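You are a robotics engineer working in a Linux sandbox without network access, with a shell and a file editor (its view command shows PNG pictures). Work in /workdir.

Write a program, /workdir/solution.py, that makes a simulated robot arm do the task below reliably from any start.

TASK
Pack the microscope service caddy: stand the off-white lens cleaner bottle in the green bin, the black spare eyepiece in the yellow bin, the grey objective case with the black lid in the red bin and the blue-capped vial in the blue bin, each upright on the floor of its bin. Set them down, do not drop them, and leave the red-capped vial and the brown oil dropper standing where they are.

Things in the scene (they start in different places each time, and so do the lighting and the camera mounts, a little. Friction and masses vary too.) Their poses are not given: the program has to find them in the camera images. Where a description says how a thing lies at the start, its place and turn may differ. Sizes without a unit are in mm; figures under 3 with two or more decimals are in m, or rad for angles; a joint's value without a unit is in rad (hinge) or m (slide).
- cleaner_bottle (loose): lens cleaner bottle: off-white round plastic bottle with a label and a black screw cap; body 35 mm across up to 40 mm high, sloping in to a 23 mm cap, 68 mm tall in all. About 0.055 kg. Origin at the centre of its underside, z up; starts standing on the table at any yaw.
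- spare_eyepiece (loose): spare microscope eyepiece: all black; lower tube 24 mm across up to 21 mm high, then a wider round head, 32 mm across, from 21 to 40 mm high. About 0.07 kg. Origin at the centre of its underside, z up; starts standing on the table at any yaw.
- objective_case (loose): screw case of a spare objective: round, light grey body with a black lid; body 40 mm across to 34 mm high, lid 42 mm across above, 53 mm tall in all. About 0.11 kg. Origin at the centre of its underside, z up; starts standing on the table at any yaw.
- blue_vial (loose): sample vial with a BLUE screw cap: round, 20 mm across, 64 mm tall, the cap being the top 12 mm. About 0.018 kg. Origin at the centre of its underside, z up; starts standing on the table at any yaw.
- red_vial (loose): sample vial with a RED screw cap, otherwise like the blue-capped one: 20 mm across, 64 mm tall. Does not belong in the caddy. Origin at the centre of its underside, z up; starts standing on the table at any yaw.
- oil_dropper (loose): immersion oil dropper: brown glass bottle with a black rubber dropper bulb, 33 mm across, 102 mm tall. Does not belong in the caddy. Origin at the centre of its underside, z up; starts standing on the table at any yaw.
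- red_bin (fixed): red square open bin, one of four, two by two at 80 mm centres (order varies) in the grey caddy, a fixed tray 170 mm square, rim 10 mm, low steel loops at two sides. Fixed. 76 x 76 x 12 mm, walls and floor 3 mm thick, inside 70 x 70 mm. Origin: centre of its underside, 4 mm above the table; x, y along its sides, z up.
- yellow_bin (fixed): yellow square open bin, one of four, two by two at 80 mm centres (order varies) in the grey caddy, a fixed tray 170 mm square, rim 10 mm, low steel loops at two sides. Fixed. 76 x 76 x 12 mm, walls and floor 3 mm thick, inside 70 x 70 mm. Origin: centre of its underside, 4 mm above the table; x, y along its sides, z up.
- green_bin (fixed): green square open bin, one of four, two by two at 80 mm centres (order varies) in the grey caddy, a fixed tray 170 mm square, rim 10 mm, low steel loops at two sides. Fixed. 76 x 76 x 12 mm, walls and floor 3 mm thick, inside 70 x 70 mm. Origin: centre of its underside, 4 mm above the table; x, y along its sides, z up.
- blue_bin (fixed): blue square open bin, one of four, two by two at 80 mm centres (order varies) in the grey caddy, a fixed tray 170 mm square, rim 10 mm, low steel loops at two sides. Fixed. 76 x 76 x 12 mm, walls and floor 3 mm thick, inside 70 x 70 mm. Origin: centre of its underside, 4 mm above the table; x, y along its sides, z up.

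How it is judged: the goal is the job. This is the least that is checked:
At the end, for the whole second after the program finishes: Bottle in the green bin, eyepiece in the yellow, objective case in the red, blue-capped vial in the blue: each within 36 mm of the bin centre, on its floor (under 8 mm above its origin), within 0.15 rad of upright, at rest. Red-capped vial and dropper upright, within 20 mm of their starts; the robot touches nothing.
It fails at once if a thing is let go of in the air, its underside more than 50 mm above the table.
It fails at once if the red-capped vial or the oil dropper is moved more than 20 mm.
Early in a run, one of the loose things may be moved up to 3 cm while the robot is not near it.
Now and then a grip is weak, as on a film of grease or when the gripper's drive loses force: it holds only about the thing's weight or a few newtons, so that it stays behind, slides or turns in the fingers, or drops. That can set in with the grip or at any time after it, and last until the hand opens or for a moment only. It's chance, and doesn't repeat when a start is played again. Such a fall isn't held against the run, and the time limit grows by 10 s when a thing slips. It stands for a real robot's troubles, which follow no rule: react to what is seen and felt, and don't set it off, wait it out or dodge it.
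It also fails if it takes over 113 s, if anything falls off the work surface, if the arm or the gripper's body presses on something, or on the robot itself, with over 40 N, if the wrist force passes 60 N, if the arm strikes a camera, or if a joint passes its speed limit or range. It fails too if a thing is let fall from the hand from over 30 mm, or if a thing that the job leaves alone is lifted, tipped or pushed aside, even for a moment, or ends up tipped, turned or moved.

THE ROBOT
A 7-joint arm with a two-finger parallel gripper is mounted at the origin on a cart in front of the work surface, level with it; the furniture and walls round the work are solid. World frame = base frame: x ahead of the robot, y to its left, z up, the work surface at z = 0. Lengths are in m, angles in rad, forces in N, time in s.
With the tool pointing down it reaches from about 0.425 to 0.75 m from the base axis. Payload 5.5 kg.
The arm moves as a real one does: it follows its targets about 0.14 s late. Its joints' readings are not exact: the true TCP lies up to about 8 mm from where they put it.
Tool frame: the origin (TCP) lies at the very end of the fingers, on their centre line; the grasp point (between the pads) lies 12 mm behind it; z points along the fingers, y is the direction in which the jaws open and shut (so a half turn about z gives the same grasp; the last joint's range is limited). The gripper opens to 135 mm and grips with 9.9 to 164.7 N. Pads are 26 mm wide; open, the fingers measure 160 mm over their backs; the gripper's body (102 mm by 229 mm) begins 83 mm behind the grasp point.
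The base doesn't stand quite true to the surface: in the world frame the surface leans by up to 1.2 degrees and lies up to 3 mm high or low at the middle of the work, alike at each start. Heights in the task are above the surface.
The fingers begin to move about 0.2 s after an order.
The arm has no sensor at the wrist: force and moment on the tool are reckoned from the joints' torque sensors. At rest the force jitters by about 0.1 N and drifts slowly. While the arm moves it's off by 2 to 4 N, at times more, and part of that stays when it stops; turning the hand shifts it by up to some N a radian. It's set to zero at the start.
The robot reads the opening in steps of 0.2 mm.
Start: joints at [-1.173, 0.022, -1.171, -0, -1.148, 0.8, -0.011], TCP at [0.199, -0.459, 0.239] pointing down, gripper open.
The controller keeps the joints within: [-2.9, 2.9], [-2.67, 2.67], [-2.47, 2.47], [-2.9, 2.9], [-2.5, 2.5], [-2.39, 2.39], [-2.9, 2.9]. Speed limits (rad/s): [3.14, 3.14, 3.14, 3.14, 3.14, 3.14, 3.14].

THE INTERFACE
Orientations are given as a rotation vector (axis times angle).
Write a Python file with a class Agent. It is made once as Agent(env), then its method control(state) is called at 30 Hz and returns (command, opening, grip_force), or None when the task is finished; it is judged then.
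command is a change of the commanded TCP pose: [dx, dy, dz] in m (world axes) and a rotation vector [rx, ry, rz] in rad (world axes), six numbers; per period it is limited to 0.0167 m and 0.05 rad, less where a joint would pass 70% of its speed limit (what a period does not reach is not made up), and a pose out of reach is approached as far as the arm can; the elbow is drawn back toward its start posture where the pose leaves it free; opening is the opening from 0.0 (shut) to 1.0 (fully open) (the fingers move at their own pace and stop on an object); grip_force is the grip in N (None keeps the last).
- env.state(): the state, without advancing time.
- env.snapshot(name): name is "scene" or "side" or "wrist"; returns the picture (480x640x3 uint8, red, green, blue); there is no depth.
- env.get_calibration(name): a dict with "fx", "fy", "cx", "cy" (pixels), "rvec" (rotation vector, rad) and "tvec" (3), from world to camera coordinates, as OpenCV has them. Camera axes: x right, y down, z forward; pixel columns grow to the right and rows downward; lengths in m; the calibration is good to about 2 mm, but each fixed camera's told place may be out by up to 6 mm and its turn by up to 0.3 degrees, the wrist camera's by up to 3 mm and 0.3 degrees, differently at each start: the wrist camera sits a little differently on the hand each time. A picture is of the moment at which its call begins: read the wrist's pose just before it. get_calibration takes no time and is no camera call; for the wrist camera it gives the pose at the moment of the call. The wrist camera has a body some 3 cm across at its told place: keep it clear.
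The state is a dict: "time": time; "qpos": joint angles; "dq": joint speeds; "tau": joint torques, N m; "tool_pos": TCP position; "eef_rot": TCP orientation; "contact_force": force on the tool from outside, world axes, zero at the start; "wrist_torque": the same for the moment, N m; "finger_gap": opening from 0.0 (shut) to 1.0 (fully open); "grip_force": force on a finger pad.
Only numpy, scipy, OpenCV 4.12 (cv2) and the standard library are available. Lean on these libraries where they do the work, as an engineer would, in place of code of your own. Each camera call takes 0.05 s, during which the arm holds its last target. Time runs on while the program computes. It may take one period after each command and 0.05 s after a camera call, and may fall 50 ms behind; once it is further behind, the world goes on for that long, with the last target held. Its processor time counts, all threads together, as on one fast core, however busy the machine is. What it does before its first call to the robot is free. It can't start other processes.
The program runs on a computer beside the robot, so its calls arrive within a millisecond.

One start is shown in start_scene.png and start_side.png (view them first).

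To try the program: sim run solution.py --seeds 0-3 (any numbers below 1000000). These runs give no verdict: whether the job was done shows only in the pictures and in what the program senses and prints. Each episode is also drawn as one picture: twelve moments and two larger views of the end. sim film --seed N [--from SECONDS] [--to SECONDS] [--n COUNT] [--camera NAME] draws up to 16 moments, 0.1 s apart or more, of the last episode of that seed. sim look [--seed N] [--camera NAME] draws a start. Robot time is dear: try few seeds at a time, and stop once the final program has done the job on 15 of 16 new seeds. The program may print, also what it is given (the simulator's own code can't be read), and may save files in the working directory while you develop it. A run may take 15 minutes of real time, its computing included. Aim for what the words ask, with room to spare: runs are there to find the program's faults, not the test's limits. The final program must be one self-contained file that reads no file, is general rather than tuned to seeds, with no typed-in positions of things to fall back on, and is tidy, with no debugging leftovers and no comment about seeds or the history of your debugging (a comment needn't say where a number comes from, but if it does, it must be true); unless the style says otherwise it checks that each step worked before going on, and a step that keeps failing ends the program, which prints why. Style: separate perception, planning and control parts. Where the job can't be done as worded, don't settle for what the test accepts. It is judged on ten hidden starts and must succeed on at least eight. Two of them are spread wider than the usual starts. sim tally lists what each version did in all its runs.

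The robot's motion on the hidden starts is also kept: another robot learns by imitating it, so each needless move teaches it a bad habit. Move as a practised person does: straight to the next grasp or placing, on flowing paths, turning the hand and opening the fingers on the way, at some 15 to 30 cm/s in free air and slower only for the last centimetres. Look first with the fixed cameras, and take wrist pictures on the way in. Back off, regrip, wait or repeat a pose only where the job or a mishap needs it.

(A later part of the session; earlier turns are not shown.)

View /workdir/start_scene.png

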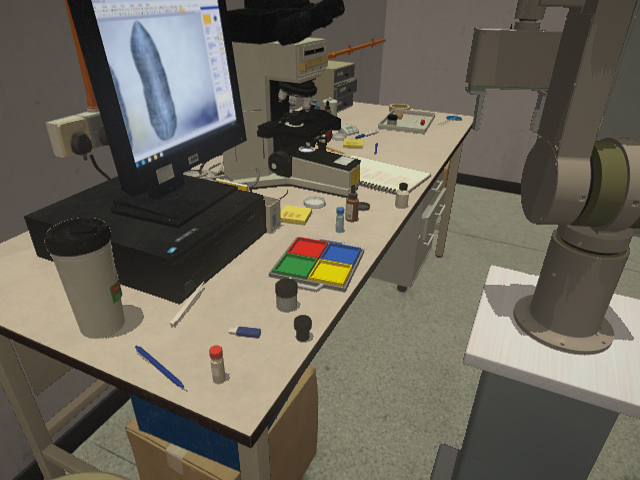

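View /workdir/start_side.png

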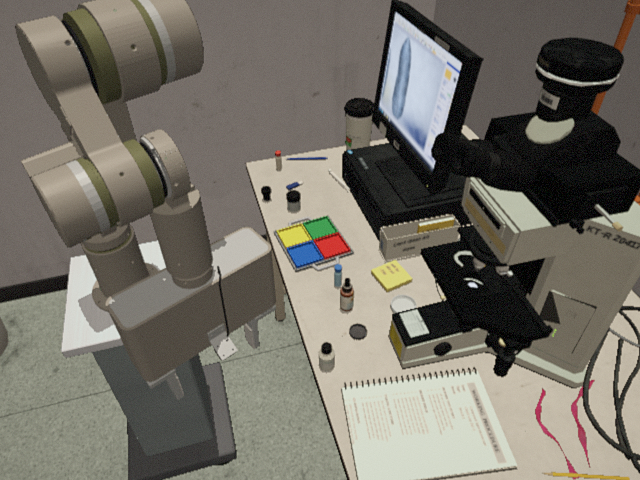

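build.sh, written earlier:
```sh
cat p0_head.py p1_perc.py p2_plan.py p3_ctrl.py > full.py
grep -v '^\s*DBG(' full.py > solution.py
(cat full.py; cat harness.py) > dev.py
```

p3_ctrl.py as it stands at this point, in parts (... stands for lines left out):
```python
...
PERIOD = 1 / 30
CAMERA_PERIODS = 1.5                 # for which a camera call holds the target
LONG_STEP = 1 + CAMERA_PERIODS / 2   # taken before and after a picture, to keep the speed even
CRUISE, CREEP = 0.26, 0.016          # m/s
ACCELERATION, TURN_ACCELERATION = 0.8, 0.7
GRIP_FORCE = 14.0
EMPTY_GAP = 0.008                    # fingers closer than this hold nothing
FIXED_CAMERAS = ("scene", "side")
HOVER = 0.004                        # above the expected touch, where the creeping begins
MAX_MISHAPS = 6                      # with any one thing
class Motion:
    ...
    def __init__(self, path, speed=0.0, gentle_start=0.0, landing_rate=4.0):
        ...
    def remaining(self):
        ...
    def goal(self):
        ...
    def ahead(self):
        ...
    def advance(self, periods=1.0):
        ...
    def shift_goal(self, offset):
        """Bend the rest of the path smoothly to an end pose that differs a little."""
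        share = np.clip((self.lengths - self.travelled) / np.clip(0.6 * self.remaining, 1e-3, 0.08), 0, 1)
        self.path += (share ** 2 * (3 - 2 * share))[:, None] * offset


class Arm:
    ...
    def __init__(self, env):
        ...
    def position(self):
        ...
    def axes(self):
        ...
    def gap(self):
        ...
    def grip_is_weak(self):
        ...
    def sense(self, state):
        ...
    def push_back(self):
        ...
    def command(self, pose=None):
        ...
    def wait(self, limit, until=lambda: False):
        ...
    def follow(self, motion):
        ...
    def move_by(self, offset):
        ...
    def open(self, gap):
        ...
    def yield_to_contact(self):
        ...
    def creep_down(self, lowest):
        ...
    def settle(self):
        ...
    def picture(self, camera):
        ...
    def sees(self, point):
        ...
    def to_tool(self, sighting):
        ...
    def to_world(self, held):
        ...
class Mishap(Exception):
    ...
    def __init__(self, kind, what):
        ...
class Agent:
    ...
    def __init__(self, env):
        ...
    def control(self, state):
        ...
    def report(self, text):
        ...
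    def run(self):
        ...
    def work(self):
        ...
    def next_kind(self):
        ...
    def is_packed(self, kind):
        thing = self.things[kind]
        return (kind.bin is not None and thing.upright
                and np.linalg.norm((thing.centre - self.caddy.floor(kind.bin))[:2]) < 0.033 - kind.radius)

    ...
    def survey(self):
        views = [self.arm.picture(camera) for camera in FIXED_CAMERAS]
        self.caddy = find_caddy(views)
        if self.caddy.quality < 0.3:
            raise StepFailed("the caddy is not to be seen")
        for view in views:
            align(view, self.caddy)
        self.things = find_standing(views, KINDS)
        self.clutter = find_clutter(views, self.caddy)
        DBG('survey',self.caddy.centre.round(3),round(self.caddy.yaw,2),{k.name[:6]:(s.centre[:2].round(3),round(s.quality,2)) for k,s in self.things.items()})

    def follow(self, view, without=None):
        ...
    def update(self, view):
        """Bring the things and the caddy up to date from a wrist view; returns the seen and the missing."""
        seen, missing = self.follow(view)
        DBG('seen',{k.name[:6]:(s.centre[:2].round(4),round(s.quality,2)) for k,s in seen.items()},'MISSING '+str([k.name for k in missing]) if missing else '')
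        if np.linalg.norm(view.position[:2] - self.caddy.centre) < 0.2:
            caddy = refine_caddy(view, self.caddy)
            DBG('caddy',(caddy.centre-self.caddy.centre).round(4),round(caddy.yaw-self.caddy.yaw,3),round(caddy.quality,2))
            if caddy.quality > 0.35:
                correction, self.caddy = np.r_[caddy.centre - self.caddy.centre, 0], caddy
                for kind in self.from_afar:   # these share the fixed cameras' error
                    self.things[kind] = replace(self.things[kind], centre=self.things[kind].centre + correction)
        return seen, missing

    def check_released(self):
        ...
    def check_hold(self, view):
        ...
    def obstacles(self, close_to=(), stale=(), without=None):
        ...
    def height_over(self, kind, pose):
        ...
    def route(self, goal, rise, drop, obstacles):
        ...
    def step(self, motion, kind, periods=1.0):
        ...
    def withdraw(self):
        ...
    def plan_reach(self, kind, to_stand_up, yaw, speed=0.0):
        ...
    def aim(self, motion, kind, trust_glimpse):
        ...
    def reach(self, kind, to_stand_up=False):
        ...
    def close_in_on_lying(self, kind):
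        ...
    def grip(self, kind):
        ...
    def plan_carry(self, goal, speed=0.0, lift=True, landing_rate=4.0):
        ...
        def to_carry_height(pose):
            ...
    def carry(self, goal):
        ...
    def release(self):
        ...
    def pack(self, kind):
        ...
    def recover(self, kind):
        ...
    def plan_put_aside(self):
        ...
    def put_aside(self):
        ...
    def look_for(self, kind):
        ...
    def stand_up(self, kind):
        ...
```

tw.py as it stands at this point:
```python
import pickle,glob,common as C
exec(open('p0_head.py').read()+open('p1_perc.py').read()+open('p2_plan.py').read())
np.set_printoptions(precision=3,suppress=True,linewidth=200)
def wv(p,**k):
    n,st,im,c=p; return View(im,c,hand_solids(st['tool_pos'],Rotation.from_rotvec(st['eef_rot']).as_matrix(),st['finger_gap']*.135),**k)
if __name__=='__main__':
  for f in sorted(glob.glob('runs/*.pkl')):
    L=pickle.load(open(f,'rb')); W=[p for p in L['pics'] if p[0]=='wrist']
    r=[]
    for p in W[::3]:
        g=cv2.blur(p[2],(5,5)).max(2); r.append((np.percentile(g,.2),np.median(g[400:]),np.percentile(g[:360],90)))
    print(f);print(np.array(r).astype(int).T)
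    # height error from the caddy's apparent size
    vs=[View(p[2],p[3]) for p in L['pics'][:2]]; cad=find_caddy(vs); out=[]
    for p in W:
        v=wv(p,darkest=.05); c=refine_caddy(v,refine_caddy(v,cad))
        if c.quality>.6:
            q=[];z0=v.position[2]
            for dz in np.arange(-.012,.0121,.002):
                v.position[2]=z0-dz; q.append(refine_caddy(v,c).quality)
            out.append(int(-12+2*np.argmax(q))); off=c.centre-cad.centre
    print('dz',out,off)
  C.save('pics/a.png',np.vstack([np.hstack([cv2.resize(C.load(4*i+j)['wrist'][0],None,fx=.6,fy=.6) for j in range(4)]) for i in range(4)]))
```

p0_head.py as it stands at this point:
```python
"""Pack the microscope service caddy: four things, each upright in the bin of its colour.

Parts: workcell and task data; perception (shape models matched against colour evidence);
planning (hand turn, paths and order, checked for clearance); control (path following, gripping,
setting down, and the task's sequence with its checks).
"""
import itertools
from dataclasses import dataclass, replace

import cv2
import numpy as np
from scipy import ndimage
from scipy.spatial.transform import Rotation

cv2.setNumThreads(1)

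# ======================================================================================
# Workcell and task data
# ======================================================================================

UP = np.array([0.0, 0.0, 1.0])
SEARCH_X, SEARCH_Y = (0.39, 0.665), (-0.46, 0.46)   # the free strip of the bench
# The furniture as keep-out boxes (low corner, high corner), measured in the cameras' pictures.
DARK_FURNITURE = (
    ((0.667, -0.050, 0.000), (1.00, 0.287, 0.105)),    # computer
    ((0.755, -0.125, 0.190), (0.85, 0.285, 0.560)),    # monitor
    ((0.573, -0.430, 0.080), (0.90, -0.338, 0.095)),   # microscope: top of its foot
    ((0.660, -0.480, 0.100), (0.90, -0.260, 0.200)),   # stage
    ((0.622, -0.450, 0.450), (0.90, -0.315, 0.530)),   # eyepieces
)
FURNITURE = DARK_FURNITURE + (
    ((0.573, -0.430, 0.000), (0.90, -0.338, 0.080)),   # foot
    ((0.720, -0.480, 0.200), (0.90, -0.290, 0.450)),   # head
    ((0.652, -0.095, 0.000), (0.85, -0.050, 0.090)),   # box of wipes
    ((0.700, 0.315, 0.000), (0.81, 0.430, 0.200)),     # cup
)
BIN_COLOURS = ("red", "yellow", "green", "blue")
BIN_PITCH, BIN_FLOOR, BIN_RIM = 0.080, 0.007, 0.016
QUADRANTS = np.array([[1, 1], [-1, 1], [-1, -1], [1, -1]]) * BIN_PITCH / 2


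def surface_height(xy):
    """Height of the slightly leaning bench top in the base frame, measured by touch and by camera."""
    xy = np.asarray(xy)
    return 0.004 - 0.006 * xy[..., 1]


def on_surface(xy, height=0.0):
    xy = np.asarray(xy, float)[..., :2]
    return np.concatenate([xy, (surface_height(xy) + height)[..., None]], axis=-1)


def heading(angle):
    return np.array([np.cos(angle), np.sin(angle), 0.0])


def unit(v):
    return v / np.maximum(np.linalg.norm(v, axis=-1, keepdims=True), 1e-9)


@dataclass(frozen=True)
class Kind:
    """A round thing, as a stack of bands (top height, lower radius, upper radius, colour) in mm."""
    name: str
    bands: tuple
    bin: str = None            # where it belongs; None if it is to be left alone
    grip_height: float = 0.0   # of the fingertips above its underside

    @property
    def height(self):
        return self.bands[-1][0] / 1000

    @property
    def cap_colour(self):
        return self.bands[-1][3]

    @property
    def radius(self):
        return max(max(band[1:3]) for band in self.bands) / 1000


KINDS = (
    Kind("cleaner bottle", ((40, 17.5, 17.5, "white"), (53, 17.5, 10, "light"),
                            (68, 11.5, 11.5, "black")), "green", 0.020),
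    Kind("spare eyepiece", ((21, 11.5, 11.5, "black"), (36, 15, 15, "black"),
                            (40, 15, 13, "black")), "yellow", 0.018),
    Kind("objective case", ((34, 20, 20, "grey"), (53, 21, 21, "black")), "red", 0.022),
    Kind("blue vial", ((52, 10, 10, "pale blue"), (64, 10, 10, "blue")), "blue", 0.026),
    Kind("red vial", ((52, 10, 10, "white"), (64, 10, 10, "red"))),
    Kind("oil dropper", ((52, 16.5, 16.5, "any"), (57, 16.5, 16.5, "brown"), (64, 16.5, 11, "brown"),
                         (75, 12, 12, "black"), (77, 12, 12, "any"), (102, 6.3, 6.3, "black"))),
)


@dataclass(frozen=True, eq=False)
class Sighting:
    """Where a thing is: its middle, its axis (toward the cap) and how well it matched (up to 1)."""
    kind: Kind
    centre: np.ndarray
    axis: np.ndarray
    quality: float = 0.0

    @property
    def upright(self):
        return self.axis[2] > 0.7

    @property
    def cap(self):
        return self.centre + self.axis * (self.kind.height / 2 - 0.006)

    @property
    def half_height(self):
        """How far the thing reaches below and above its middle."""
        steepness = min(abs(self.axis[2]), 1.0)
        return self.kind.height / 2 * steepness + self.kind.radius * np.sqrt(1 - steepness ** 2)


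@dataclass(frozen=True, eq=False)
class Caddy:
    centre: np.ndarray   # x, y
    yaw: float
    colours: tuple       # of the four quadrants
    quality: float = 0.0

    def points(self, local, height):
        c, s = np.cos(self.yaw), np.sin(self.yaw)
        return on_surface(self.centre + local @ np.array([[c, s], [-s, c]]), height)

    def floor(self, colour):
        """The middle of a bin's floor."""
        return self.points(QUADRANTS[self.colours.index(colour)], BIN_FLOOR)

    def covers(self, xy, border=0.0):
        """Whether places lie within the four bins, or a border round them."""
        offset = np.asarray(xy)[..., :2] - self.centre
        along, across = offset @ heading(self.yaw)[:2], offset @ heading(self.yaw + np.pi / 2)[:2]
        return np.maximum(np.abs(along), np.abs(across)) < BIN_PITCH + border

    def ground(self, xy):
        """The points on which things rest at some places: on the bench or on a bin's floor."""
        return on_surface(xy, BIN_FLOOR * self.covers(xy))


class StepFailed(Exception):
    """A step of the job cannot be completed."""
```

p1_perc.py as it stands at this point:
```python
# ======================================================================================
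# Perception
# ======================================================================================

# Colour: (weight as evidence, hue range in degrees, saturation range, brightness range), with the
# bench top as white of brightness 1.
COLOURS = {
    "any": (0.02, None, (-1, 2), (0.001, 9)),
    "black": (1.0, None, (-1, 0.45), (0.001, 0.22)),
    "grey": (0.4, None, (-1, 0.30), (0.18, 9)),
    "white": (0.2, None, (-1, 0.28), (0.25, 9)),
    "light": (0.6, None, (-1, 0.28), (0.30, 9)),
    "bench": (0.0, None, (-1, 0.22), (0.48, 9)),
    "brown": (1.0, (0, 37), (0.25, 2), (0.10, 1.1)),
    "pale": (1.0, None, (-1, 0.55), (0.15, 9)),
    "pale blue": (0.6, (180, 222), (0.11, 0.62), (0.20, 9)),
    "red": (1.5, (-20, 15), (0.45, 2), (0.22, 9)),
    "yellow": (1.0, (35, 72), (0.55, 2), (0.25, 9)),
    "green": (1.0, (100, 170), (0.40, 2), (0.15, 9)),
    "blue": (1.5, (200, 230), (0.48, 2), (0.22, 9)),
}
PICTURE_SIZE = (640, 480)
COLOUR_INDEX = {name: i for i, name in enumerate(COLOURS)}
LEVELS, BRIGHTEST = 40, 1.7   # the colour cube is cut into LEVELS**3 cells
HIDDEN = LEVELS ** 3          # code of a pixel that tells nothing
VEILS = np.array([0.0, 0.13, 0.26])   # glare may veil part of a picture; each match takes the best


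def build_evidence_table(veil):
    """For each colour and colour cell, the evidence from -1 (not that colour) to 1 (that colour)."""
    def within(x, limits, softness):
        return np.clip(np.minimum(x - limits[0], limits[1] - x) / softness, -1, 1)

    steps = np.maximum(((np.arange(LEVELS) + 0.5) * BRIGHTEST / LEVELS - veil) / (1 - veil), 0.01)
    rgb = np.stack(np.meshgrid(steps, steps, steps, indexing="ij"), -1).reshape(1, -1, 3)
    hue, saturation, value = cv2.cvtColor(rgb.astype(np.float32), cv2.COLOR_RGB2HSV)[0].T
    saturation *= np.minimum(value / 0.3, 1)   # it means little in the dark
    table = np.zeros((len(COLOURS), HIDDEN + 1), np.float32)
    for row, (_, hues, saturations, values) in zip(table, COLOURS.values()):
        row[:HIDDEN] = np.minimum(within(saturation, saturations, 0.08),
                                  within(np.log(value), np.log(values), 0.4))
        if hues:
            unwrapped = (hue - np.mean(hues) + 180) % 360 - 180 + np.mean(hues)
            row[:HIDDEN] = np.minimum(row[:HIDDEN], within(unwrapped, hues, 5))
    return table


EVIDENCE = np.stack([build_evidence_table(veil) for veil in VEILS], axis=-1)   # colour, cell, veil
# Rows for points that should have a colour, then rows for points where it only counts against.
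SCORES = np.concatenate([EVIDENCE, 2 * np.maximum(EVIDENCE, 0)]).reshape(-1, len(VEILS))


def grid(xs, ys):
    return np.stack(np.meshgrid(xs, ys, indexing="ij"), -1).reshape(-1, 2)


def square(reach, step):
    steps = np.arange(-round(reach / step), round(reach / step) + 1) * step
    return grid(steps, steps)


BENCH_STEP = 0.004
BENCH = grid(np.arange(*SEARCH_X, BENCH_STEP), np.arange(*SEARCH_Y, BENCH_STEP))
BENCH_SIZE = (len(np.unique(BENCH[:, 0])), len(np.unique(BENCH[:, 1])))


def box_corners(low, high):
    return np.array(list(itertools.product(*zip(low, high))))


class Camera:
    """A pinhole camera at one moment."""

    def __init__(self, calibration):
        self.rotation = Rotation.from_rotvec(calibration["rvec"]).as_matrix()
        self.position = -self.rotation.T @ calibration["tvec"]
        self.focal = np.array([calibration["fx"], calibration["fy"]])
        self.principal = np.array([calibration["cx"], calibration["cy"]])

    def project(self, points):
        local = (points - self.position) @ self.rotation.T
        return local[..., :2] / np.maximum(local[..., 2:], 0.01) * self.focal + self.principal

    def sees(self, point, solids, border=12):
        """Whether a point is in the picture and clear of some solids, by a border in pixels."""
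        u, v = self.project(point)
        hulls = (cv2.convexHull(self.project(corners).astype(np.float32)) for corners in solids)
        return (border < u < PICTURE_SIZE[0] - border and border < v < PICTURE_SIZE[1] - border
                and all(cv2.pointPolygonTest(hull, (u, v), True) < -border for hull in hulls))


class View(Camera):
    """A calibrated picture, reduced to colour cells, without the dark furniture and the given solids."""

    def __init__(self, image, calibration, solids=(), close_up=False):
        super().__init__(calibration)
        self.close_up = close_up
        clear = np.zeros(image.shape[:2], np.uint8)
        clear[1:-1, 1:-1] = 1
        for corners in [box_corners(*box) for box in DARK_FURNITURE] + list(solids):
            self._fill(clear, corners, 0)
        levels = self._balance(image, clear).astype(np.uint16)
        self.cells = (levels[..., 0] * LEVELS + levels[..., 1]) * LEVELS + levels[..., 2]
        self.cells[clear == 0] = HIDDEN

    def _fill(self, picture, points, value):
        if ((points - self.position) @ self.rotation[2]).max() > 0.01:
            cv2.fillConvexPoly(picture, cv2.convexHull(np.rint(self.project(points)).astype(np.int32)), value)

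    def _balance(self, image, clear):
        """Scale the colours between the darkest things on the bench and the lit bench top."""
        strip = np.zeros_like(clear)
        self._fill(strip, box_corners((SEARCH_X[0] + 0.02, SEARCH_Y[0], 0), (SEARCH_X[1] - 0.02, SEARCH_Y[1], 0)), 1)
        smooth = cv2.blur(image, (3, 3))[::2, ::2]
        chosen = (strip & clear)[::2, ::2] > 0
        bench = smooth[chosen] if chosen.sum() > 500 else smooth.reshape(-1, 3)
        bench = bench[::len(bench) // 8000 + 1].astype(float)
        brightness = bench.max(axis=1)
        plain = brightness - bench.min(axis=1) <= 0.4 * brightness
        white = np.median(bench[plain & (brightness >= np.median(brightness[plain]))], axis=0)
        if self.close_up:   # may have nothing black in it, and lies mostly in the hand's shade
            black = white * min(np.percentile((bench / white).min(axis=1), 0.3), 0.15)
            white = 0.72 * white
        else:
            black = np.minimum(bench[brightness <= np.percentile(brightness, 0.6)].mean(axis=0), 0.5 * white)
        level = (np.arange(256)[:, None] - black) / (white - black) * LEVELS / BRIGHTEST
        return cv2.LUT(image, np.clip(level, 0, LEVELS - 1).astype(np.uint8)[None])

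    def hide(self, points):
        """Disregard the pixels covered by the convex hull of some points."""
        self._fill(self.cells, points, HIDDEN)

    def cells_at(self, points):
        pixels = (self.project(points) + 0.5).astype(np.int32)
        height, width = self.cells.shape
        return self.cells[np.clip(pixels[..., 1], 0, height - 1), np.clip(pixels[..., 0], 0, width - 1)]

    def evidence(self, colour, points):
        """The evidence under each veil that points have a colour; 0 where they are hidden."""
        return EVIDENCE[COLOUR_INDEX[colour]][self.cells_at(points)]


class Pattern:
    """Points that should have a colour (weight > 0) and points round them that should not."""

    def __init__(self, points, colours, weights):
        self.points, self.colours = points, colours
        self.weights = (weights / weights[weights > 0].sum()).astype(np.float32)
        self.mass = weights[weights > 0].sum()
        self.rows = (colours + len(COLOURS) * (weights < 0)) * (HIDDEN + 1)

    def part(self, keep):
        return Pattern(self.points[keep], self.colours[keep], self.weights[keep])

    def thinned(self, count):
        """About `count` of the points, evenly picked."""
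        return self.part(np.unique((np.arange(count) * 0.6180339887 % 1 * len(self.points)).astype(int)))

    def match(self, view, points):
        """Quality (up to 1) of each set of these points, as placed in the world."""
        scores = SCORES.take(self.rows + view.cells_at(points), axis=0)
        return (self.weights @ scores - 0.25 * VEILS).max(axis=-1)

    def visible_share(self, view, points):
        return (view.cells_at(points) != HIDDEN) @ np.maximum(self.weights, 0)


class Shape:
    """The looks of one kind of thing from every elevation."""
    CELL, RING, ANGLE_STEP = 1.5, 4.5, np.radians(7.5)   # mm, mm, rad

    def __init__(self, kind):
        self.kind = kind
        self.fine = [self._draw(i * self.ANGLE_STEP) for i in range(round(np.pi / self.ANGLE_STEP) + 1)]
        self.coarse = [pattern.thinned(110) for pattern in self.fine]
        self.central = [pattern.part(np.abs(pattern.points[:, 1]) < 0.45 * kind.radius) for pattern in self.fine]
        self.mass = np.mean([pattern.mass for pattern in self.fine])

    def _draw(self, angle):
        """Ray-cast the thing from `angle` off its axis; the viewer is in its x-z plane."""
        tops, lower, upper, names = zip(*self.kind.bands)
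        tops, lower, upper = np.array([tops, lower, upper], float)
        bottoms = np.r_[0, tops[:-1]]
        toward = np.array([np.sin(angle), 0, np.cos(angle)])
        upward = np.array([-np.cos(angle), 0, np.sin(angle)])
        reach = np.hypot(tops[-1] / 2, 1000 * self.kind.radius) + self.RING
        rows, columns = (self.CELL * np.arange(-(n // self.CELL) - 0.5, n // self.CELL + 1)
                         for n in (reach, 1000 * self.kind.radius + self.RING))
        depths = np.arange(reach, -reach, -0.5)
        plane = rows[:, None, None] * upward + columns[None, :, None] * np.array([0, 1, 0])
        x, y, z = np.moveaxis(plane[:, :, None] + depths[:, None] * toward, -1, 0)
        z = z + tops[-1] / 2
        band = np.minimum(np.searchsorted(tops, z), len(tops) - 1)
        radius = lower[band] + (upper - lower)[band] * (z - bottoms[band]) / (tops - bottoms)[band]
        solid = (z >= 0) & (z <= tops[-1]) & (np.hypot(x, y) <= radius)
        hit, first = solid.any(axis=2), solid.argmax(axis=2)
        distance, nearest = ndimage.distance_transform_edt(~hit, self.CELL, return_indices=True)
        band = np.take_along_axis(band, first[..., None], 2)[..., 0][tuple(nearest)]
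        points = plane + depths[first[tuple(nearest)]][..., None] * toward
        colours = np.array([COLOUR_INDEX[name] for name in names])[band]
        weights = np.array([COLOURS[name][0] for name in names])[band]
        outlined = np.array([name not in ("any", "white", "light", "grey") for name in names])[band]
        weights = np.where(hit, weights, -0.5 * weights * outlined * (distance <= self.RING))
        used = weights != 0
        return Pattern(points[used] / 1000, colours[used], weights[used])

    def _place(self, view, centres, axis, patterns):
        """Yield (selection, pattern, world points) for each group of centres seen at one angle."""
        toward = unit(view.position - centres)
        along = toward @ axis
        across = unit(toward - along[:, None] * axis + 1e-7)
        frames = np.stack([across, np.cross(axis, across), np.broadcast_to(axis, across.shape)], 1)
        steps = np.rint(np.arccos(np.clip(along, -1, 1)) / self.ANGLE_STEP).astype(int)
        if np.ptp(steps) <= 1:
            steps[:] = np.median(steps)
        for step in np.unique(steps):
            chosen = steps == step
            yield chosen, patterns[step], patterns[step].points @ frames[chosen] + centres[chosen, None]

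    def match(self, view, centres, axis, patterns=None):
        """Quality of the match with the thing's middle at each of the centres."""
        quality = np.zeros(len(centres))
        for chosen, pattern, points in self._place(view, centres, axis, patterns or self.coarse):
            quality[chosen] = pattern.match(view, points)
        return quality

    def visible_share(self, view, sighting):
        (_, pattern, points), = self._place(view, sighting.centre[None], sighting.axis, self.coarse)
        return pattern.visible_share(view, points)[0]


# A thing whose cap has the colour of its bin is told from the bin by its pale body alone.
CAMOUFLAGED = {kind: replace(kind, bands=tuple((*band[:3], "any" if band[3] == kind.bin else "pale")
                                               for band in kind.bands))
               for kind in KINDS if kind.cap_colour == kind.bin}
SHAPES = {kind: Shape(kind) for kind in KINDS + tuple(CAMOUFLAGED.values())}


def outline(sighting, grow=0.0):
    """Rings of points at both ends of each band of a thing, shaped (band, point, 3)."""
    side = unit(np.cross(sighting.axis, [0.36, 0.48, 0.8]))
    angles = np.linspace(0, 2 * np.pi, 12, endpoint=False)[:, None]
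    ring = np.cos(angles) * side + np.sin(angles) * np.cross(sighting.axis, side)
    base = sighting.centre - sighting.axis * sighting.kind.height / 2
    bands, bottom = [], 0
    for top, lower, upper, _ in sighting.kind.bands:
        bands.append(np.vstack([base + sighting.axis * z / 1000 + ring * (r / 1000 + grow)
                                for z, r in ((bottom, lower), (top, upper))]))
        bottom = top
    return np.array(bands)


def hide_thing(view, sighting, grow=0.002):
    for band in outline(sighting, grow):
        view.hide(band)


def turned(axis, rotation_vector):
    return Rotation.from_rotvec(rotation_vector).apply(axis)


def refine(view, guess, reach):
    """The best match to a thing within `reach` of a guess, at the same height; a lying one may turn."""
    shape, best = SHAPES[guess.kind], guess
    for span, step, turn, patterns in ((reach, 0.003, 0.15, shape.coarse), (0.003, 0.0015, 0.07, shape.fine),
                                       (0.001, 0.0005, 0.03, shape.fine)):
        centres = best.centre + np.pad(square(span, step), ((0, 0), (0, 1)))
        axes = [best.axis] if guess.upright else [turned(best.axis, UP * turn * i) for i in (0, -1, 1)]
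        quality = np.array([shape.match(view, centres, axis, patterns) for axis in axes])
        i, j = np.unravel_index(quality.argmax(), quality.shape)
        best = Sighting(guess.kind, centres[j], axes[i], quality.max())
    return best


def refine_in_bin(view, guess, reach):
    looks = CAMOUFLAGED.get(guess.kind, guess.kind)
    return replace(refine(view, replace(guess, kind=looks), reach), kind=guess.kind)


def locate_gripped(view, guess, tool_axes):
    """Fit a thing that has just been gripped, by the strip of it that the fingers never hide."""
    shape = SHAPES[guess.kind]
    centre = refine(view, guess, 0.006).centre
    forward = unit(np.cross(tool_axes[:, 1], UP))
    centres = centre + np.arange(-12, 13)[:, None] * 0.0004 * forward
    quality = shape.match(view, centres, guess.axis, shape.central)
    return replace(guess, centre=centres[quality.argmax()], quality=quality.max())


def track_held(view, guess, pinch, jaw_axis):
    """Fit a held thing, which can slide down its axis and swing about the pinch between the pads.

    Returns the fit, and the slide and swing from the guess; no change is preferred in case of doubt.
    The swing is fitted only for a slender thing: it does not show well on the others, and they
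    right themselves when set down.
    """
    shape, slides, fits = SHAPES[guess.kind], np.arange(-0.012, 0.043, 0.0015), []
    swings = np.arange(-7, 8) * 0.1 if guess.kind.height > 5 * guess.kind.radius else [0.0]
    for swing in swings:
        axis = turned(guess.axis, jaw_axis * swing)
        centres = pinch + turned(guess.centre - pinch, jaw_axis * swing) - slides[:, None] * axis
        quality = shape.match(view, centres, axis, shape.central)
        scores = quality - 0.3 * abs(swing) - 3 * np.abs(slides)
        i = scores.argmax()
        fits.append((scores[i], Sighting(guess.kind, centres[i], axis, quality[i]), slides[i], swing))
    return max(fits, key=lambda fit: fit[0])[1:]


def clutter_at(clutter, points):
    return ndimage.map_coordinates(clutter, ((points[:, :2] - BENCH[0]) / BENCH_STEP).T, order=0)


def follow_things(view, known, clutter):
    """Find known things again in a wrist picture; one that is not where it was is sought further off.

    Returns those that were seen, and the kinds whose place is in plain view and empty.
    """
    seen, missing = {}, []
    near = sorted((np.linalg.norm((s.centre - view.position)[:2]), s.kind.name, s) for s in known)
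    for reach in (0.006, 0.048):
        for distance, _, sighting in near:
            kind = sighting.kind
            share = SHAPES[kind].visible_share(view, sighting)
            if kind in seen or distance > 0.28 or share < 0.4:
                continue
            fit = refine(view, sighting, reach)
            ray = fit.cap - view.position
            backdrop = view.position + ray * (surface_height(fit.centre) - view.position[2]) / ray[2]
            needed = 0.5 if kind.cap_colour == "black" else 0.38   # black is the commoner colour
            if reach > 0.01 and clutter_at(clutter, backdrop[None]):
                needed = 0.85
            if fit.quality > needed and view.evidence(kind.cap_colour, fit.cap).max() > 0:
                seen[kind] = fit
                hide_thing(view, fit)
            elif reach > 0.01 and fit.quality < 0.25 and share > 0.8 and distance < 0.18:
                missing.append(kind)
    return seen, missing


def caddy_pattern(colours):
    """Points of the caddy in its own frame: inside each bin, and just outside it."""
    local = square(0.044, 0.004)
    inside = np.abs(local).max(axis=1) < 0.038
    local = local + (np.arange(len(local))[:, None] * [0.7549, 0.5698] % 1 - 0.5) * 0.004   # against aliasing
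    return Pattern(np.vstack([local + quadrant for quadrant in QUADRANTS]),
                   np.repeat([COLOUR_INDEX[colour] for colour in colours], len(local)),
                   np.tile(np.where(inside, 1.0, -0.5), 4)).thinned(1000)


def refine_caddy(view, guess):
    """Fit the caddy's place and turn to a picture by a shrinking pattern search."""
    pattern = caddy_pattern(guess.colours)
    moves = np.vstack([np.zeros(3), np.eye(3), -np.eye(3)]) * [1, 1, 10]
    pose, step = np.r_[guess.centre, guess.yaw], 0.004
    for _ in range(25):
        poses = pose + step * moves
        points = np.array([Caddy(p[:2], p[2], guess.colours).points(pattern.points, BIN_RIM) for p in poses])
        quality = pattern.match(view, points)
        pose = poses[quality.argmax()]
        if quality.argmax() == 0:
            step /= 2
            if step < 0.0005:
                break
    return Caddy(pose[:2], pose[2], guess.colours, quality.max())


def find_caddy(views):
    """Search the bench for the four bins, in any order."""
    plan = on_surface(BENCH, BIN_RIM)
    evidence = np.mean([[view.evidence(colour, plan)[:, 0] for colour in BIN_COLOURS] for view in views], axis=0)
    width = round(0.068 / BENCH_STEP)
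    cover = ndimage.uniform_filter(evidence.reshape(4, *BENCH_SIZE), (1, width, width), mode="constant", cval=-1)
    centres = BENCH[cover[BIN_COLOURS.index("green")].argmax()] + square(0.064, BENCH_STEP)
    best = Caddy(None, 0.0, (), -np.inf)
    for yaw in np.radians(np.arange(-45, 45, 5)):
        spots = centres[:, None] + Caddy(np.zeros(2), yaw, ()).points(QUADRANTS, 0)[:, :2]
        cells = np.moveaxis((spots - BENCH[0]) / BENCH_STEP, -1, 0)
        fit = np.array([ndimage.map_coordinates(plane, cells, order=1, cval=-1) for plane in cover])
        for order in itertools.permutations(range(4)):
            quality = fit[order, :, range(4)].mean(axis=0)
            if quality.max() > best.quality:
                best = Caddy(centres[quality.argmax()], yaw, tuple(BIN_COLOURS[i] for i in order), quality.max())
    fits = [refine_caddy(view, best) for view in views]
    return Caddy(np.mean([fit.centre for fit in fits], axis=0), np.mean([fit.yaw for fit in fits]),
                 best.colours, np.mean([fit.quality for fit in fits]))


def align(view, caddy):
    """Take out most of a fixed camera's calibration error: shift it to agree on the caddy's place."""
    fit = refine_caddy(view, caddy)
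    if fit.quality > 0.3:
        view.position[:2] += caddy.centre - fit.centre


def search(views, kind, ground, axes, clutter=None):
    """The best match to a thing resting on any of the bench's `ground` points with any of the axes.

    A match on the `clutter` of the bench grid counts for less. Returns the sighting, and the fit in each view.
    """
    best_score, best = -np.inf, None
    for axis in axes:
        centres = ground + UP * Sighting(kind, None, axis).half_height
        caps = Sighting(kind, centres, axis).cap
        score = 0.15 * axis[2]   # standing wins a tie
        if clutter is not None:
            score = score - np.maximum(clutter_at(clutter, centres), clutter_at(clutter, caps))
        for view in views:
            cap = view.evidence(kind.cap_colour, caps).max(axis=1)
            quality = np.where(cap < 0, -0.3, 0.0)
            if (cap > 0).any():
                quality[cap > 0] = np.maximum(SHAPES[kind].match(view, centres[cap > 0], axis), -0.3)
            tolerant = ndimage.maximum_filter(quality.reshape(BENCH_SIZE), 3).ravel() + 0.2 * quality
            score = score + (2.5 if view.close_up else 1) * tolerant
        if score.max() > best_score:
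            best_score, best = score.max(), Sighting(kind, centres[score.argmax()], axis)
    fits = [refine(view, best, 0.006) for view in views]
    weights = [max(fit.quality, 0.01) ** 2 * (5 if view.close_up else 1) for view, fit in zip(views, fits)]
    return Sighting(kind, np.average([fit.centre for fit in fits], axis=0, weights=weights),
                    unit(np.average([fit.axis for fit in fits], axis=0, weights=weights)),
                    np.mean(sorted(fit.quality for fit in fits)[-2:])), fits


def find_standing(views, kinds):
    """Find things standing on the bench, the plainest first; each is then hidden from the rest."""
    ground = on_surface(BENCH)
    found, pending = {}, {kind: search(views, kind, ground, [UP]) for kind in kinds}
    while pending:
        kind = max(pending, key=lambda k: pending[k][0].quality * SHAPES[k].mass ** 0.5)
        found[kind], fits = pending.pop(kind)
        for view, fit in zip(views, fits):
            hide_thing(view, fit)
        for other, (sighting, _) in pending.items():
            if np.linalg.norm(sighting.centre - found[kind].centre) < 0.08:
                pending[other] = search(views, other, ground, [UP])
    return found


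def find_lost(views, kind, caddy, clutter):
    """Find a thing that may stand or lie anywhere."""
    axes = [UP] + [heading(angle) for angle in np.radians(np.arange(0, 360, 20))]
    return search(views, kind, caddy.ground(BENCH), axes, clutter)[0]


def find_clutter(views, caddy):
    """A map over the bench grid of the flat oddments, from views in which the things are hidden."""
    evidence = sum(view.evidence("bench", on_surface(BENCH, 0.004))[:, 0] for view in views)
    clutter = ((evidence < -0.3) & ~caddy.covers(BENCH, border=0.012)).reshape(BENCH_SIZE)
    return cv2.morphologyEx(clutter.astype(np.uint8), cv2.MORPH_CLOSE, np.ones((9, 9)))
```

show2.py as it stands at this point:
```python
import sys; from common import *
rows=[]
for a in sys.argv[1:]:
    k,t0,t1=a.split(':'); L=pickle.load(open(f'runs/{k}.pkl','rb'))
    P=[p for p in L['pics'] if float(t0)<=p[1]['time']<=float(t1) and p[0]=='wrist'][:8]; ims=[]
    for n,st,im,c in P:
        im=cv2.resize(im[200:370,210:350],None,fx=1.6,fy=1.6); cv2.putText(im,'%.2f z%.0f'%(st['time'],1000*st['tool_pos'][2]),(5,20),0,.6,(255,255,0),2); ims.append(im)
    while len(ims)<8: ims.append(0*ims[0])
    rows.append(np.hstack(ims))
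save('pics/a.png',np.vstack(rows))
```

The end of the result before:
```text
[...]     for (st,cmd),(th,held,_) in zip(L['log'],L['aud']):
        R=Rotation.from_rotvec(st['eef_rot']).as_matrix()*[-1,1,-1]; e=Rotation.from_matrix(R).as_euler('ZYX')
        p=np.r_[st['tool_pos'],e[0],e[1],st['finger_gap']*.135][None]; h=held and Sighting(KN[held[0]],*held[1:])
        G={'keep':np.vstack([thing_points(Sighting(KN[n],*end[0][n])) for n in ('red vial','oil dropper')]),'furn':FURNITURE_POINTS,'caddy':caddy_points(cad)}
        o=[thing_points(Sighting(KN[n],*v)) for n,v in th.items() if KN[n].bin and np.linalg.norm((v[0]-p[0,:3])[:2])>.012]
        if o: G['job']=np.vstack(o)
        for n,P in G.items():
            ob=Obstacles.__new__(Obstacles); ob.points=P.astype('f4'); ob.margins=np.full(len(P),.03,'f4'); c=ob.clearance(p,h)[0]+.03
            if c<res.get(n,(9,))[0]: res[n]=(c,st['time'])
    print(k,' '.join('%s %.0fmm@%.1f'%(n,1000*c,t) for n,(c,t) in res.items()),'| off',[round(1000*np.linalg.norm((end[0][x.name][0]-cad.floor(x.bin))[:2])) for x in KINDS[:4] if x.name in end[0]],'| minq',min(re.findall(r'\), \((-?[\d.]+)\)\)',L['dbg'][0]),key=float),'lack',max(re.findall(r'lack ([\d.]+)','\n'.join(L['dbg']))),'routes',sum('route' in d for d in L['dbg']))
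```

```bash
cd /workdir && for f in $(ls -t runs/*.txt | head -4); do echo $f; grep -E "caddy|released|held" $f | cut -c1-90; done; sim tally | tail -30
```

```text
runs/9ff9ef.txt
  3.58 held [-0.0005 -0.0043 -0.0053] [-0. -0. -1.] 0.55
  4.42 caddy [ 0.009 -0.004] -0.005 0.23
  6.23 released blue vial 0.86 [-0.0015  0.0005  0.    ]
  6.72 caddy [ 0.0065 -0.011 ] -0.02 0.44
  8.15 held [-0.0046 -0.0024 -0.0132] [-0. -0. -1.] 0.83
  9.40 caddy [0.    0.004] -0.03 0.07
 11.05 released cleaner bottle 0.85 [-0.0015  0.0005  0.    ]
 11.43 caddy [0.    0.004] -0.04 0.43
 11.72 caddy [-0.002  0.003] 0.025 0.47
 13.05 held [-0.0005 -0.0021 -0.0037] [-0. -0. -1.] 0.96
 13.92 caddy [ 0.0005 -0.004 ] -0.005 0.2
 15.77 released objective case 0.87 [0.001  0.0005 0.    ]
 16.22 caddy [0.0015 0.0025] 0.025 0.55
 17.77 held [ 0.001  -0.0028 -0.001 ] [-0.  0. -1.] 0.99
 19.40 caddy [-0.001 -0.005] 0.0 0.3
 21.22 released spare eyepiece 0.97 [0.0005 0.     0.    ]
 21.47 caddy [ 0.    -0.004] -0.01 0.35
runs/ca2e6c.txt
  2.64 held [ 0.0009  0.0007 -0.0053] [-0.  0. -1.] 0.94
  3.89 caddy [0.01   0.0035] 0.0 0.42
  4.24 caddy [0.0005 0.003 ] -0.015 0.93
  6.03 released blue vial 0.8 [0. 0. 0.]
  6.21 caddy [-0.001   0.0005] -0.005 0.84
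  6.49 caddy [ 0.0005 -0.0005] 0.005 0.91
  7.58 held [-0.0004  0.0008 -0.001 ] [-0. -0. -1.] 0.99
  8.06 caddy [-0.004 -0.002] 0.02 0.27
  8.44 caddy [ 0.     -0.0005] 0.0 0.72
  8.82 caddy [0.    0.001] -0.01 0.92
 10.47 released spare eyepiece 0.95 [-0.0005  0.0005  0.    ]
 10.96 caddy [0.001 0.   ] 0.015 0.75
 11.71 caddy [ 0.    -0.004] 0.0 0.22
 12.89 held [ 0.0003  0.001  -0.0132] [-0.  0. -1.] 0.92
 13.37 caddy [ 0.001 -0.008] -0.02 0.1
 13.75 caddy [ 0.     -0.0045] 0.0 0.24
 14.10 caddy [-0.003 -0.002] -0.005 0.43
 14.48 caddy [0.    0.001] -0.015 0.61
 14.83 caddy [-0.001  0.001] 0.0 0.37
 16.68 released cleaner bottle 0.87 [0.0005 0.     0.    ]
 16.80 caddy [0.    0.002] 0.0 0.28
 18.23 held [ 0.0007  0.0003 -0.0037] [-0.  0. -1.] 0.92
 19.48 caddy [0.    0.001] 0.015 0.49
 21.40 released objective case 0.82 [-0.0005  0.0005  0.    ]
 21.65 caddy [0.001 0.   ] 0.0 0.68
runs/8f7fae.txt
  3.05 held [ 0.0003 -0.002  -0.0012] [-0.  0. -1.] 0.97
  3.53 caddy [ 0.007 -0.008] -0.025 0.2
  3.92 caddy [ 0.004 -0.004] 0.02 0.53
  4.30 caddy [0.001 0.004] -0.02 0.92
  4.68 caddy [-0.001   0.0015] 0.015 0.45
  6.07 released spare eyepiece 0.9 [ 0.001  -0.0005  0.    ]
  6.45 caddy [0.002 0.004] 0.0 0.32
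  8.00 held [-0.0005 -0.0018 -0.0034] [-0.  0. -1.] 0.88
  9.22 caddy [ 0.001  -0.0035] -0.02 0.42
  9.57 caddy [ 0.001 -0.001] 0.0 0.66
 11.28 released objective case 0.78 [ 0.     -0.0005  0.    ]
 14.03 held [-0.0003 -0.0012 -0.0132] [-0. -0. -1.] 0.92
 16.05 caddy [0. 0.] -0.015 0.39
 17.77 released cleaner bottle 0.83 [ 0.     -0.0005  0.    ]
 18.35 caddy [0.    0.005] 0.03 0.45
 20.00 held [-0.0001 -0.0012 -0.0051] [-0. -0. -1.] 0.97
 21.25 caddy [ 0.     -0.0025] 0.0 0.45
 23.40 released blue vial 0.76 [ 0.     -0.0015  0.    ]
 23.65 caddy [0.0005 0.0005] -0.01 0.65
runs/61526c.txt
  2.77 held [ 0.0002 -0.001  -0.0053] [-0.  0. -1.] 0.93
  4.02 caddy [0.005 0.   ] -0.015 0.74
  4.37 caddy [0.002  0.0015] 0.01 0.95
  6.18 released blue vial 0.84 [0. 0. 0.]
  6.30 caddy [-0.002  -0.0005] 0.005 0.92
  6.62 caddy [0.001 0.002] 0.0 0.89
  6.90 caddy [-0.0005  0.001 ] -0.005 0.86
  7.95 held [-0.0003 -0.0014 -0.001 ] [-0. -0. -1.] 0.99
  8.43 caddy [0. 0.] -0.02 0.46
  8.82 caddy [-0.0005 -0.004 ] 0.02 0.69
  9.20 caddy [-0.001 -0.001] 0.01 0.53
 10.75 released spare eyepiece 0.95 [ 0.0005 -0.001   0.    ]
 11.13 caddy [ 0.0005 -0.001 ] -0.015 0.65
 11.85 caddy [ 0.0005 -0.0015] 0.025 0.6
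 13.00 held [-0.0005 -0.0009 -0.0132] [-0.  0. -1.] 0.92
 13.47 caddy [ 0.    -0.001] -0.015 0.3
 13.86 caddy [-0.0005  0.004 ] -0.01 0.65
 14.21 caddy [0.0005 0.0015] -0.015 0.8
 14.59 caddy [0.     0.0005] 0.01 0.52
 16.44 released cleaner bottle 0.86 [-0.0005  0.      0.    ]
 18.54 held [-0.0006 -0.0015 -0.0036] [-0. -0. -1.] 0.91
 20.18 caddy [ 0.    -0.004] -0.02 0.41
 22.29 released objective case 0.87 [-0.001   0.0005  0.    ]
 22.54 caddy [0.    0.002] 0.02 0.63
versions 1-8: 37 runs
version 9, devdrop.py: 4 runs, on seeds 8-11; peak wrist force 24 N, highest fall 13 mm, largest shift of a thing to be left alone 0 mm
version 10, devtop.py: 2 runs, on seeds 11-12; peak wrist force 23 N, highest fall 0 mm, largest shift of a thing to be left alone 0 mm
version 11, devtop.py: 2 runs, on seeds 11-12; peak wrist force 23 N, highest fall 0 mm, largest shift of a thing to be left alone 0 mm
version 12, devtop.py: 1 runs, on seeds 11; peak wrist force 23 N, highest fall 0 mm, largest shift of a thing to be left alone 0 mm
version 13, devtop.py: 1 runs, on seeds 13; peak wrist force 24 N, highest fall 4 mm, largest shift of a thing to be left alone 0 mm
version 14, devtop.py: 1 runs, on seeds 14; peak wrist force 29 N, highest fall 0 mm, largest shift of a thing to be left alone 0 mm
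version 15, devtop.py: 1 runs, on seeds 15; peak wrist force 23 N, highest fall 0 mm, largest shift of a thing to be left alone 0 mm
version 16, devtop.py: 1 runs, on seeds 14; peak wrist force 23 N, highest fall 0 mm, largest shift of a thing to be left alone 0 mm
version 17, devtop.py: 1 runs, on seeds 15; peak wrist force 20 N, highest fall 0 mm, largest shift of a thing to be left alone 0 mm
version 18, dev.py: 8 runs, on seeds 20-27; peak wrist force 28 N, highest fall 0 mm, largest shift of a thing to be left alone 0 mm
version 19, dev.py: 3 runs, on seeds 24-26; peak wrist force 25 N, highest fall 0 mm, largest shift of a thing to be left alone 0 mm
version 20, dev.py: 6 runs, on seeds 25,28-32; peak wrist force 26 N, highest fall 0 mm, largest shift of a thing to be left alone 0 mm
The program as it stands hasn't run.
```

```bash
cd /workdir && python3 - <<'E'
def sub(f,a,b):
    s=open(f).read(); assert s.count(a)==1,(f,a,s.count(a)); open(f,'w').write(s.replace(a,b))
sub('p3_ctrl.py',"""        self.path += (share ** 2 * (3 - 2 * share))[:, None] * offset
""","""        self.path += (share ** 2 * (3 - 2 * share))[:, None] * offset
        self.lengths = path_lengths(self.path)
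""")
sub('p0_head.py','''        return on_surface(xy, BIN_FLOOR * self.covers(xy))
''','''        return on_surface(xy, BIN_FLOOR * self.covers(xy))

    def corrected(self, fit):
        """Shifted toward a new fit, the further the better that is than the fits so far."""
        share = fit.quality ** 3 / (fit.quality ** 3 + self.quality ** 3)
        return replace(self, centre=self.centre + share * (fit.centre - self.centre),
                       quality=self.quality + share * (fit.quality - self.quality))
''')
sub('p1_perc.py','''def refine_caddy(view, guess):
    """Fit the caddy's place and turn to a picture by a shrinking pattern search."""
''','''def refine_caddy(view, guess):
    """Fit the caddy to a picture by a shrinking pattern search. A close-up shows too little to fit its turn."""
''')
sub('p1_perc.py',"""    moves = np.vstack([np.zeros(3), np.eye(3), -np.eye(3)]) * [1, 1, 10]
""","""    directions = np.diag([1, 1, 10])[:2 if view.close_up else 3]
    moves = np.vstack([np.zeros(3), directions, -directions])
""")
sub('p3_ctrl.py',"""            caddy = refine_caddy(view, self.caddy)
            DBG('caddy',(caddy.centre-self.caddy.centre).round(4),round(caddy.yaw-self.caddy.yaw,3),round(caddy.quality,2))
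            if caddy.quality > 0.35:
                correction, self.caddy = np.r_[caddy.centre - self.caddy.centre, 0], caddy
""","""            fit = refine_caddy(view, self.caddy)
            DBG('caddy',(fit.centre-self.caddy.centre).round(4),round(fit.quality,2),round(self.caddy.quality,2))
            if fit.quality > 0.18:
                caddy = self.caddy.corrected(fit)
                correction, self.caddy = np.r_[caddy.centre - self.caddy.centre, 0], caddy
""")
sub('p3_ctrl.py',"""        self.clutter = find_clutter(views, self.caddy)
""","""        self.clutter = find_clutter(views, self.caddy)
        self.caddy = replace(self.caddy, quality=0.15)   # any fair wrist picture will count for more
""")
sub('p3_ctrl.py',"< 0.033 - kind.radius","< 0.036 - kind.radius")
E
sh build.sh; cat tw.py | head -20
cat > tc.py <<'E'
exec(open('tw.py').read().split('if __name__')[0])
import sys
for k in sys.argv[1:]:
    L=pickle.load(open(f'runs/{k}.pkl','rb')); cad=replace(Caddy(*L['aud'][0][2]),quality=.15); c0=cad.centre; print(k)
    for n,st,im,c in L['pics'][2:]:
        if n!='wrist': continue
        v=View(im,c,hand_solids(np.array(st['tool_pos']),Rotation.from_rotvec(st['eef_rot']).as_matrix(),st['finger_gap']*.135),True)
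        if np.linalg.norm(v.position[:2]-cad.centre)<.2:
            f=refine_caddy(v,cad)
            if f.quality>.18: cad=cad.corrected(f)
            print('  %.2f'%st['time'],(1000*(f.centre-c0)).round(1),round(f.quality,2),(1000*(cad.centre-c0)).round(1))
E
OMP_NUM_THREADS=1 python3 tc.py 9ff9ef 8f7fae ca2e6c
```

```text
import pickle,glob,common as C
exec(open('p0_head.py').read()+open('p1_perc.py').read()+open('p2_plan.py').read())
np.set_printoptions(precision=3,suppress=True,linewidth=200)
def wv(p,**k):
    n,st,im,c=p; return View(im,c,hand_solids(st['tool_pos'],Rotation.from_rotvec(st['eef_rot']).as_matrix(),st['finger_gap']*.135),**k)
if __name__=='__main__':
  for f in sorted(glob.glob('runs/*.pkl')):
    L=pickle.load(open(f,'rb')); W=[p for p in L['pics'] if p[0]=='wrist']
    r=[]
    for p in W[::3]:
        g=cv2.blur(p[2],(5,5)).max(2); r.append((np.percentile(g,.2),np.median(g[400:]),np.percentile(g[:360],90)))
    print(f);print(np.array(r).astype(int).T)
    # height error from the caddy's apparent size
    vs=[View(p[2],p[3]) for p in L['pics'][:2]]; cad=find_caddy(vs); out=[]
    for p in W:
        v=wv(p,darkest=.05); c=refine_caddy(v,refine_caddy(v,cad))
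        if c.quality>.6:
            q=[];z0=v.position[2]
            for dz in np.arange(-.012,.0121,.002):
                v.position[2]=z0-dz; q.append(refine_caddy(v,c).quality)
9ff9ef
  4.42 [ 9.  -4.5] 0.22 [ 6.9 -3.5]
  6.23 [ 8.4 -5. ] 0.72 [ 8.4 -4.9]
  6.72 [  6.4 -10.4] 0.44 [ 8. -6.]
  9.40 [7. 1.] -0.01 [ 8. -6.]
  11.05 [ 7. -5.] 0.18 [ 8. -6.]
  11.43 [ 5.  -4.5] 0.38 [ 7.4 -5.7]
  11.72 [ 6.4 -2.7] 0.39 [ 7.2 -5.1]
  13.92 [ 6.7 -6.1] 0.2 [ 7.2 -5.1]
  15.77 [ 6.2 -3.6] 0.4 [ 6.9 -4.7]
  16.22 [ 5.4 -0.7] 0.55 [ 6.  -2.4]
  19.40 [ 3.5 -5.4] 0.27 [ 5.8 -2.7]
  21.22 [ 5.8 -4.7] 0.24 [ 5.8 -2.9]
  21.47 [ 6.8 -3.9] 0.24 [ 5.9 -3. ]
8f7fae
  3.05 [ 5.5 -8. ] 0.14 [0. 0.]
  3.53 [ 6. -7.] 0.2 [ 4.2 -4.8]
  3.92 [ 4.7 -2.8] 0.54 [ 4.6 -2.9]
  4.30 [5.1 0.1] 0.92 [ 5.1 -0.4]
  4.68 [5.1 1.6] 0.38 [ 5.1 -0.2]
  6.07 [6.1 1.3] 0.17 [ 5.1 -0.2]
  6.45 [6.6 2.3] 0.32 [ 5.1 -0.1]
  9.22 [ 5.1 -2.1] 0.38 [ 5.1 -0.3]
  9.57 [ 6.1 -2.3] 0.54 [ 5.4 -0.8]
  11.28 [ 6.9 -1.8] 0.65 [ 6.1 -1.3]
  16.05 [ 5.1 -1.3] 0.36 [ 5.9 -1.3]
  17.77 [ 5.4 -1.8] 0.29 [ 5.9 -1.3]
  18.35 [4.9 2.2] 0.35 [ 5.7 -0.7]
  21.25 [ 6.2 -0.2] 0.42 [ 5.9 -0.6]
  23.40 [ 5.9 -0.1] 0.45 [ 5.9 -0.4]
  23.65 [ 5.9 -0.4] 0.45 [ 5.9 -0.4]
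ca2e6c
  3.89 [10.   3.5] 0.42 [9.6 3.3]
  4.24 [10.1  6.3] 0.92 [10.   6.1]
  6.03 [9.5 7.6] 0.77 [9.8 6.7]
  6.21 [9.8 7.2] 0.83 [9.8 7. ]
  6.49 [10.3  6. ] 0.89 [10.1  6.4]
  8.06 [6.1 4.4] 0.27 [10.   6.3]
  8.44 [10.   5.3] 0.72 [10.  6.]
  8.82 [10.   7.5] 0.92 [10.   6.9]
  10.47 [10.   8.4] 0.76 [10.   7.5]
  10.96 [10.   6.5] 0.7 [10.   7.1]
  11.71 [11.5  2.6] 0.18 [10.  7.]
  12.89 [10.  -1.5] 0.09 [10.  7.]
  13.37 [10.  0.] 0.09 [10.  7.]
  13.75 [11.  3.] 0.24 [10.   6.9]
  14.10 [7.5 4.9] 0.39 [9.7 6.7]
  14.48 [7.7 6.7] 0.59 [9.  6.7]
  14.83 [9.  7.7] 0.31 [9.  6.8]
  16.68 [8.5 8.8] 0.23 [9.  6.9]
  16.80 [7.  8.9] 0.21 [8.9 6.9]
  19.48 [7.4 7.9] 0.27 [8.8 7. ]
  21.40 [7.3 9. ] 0.47 [8.3 7.7]
  21.65 [7.3 7.7] 0.5 [7.8 7.7]
```

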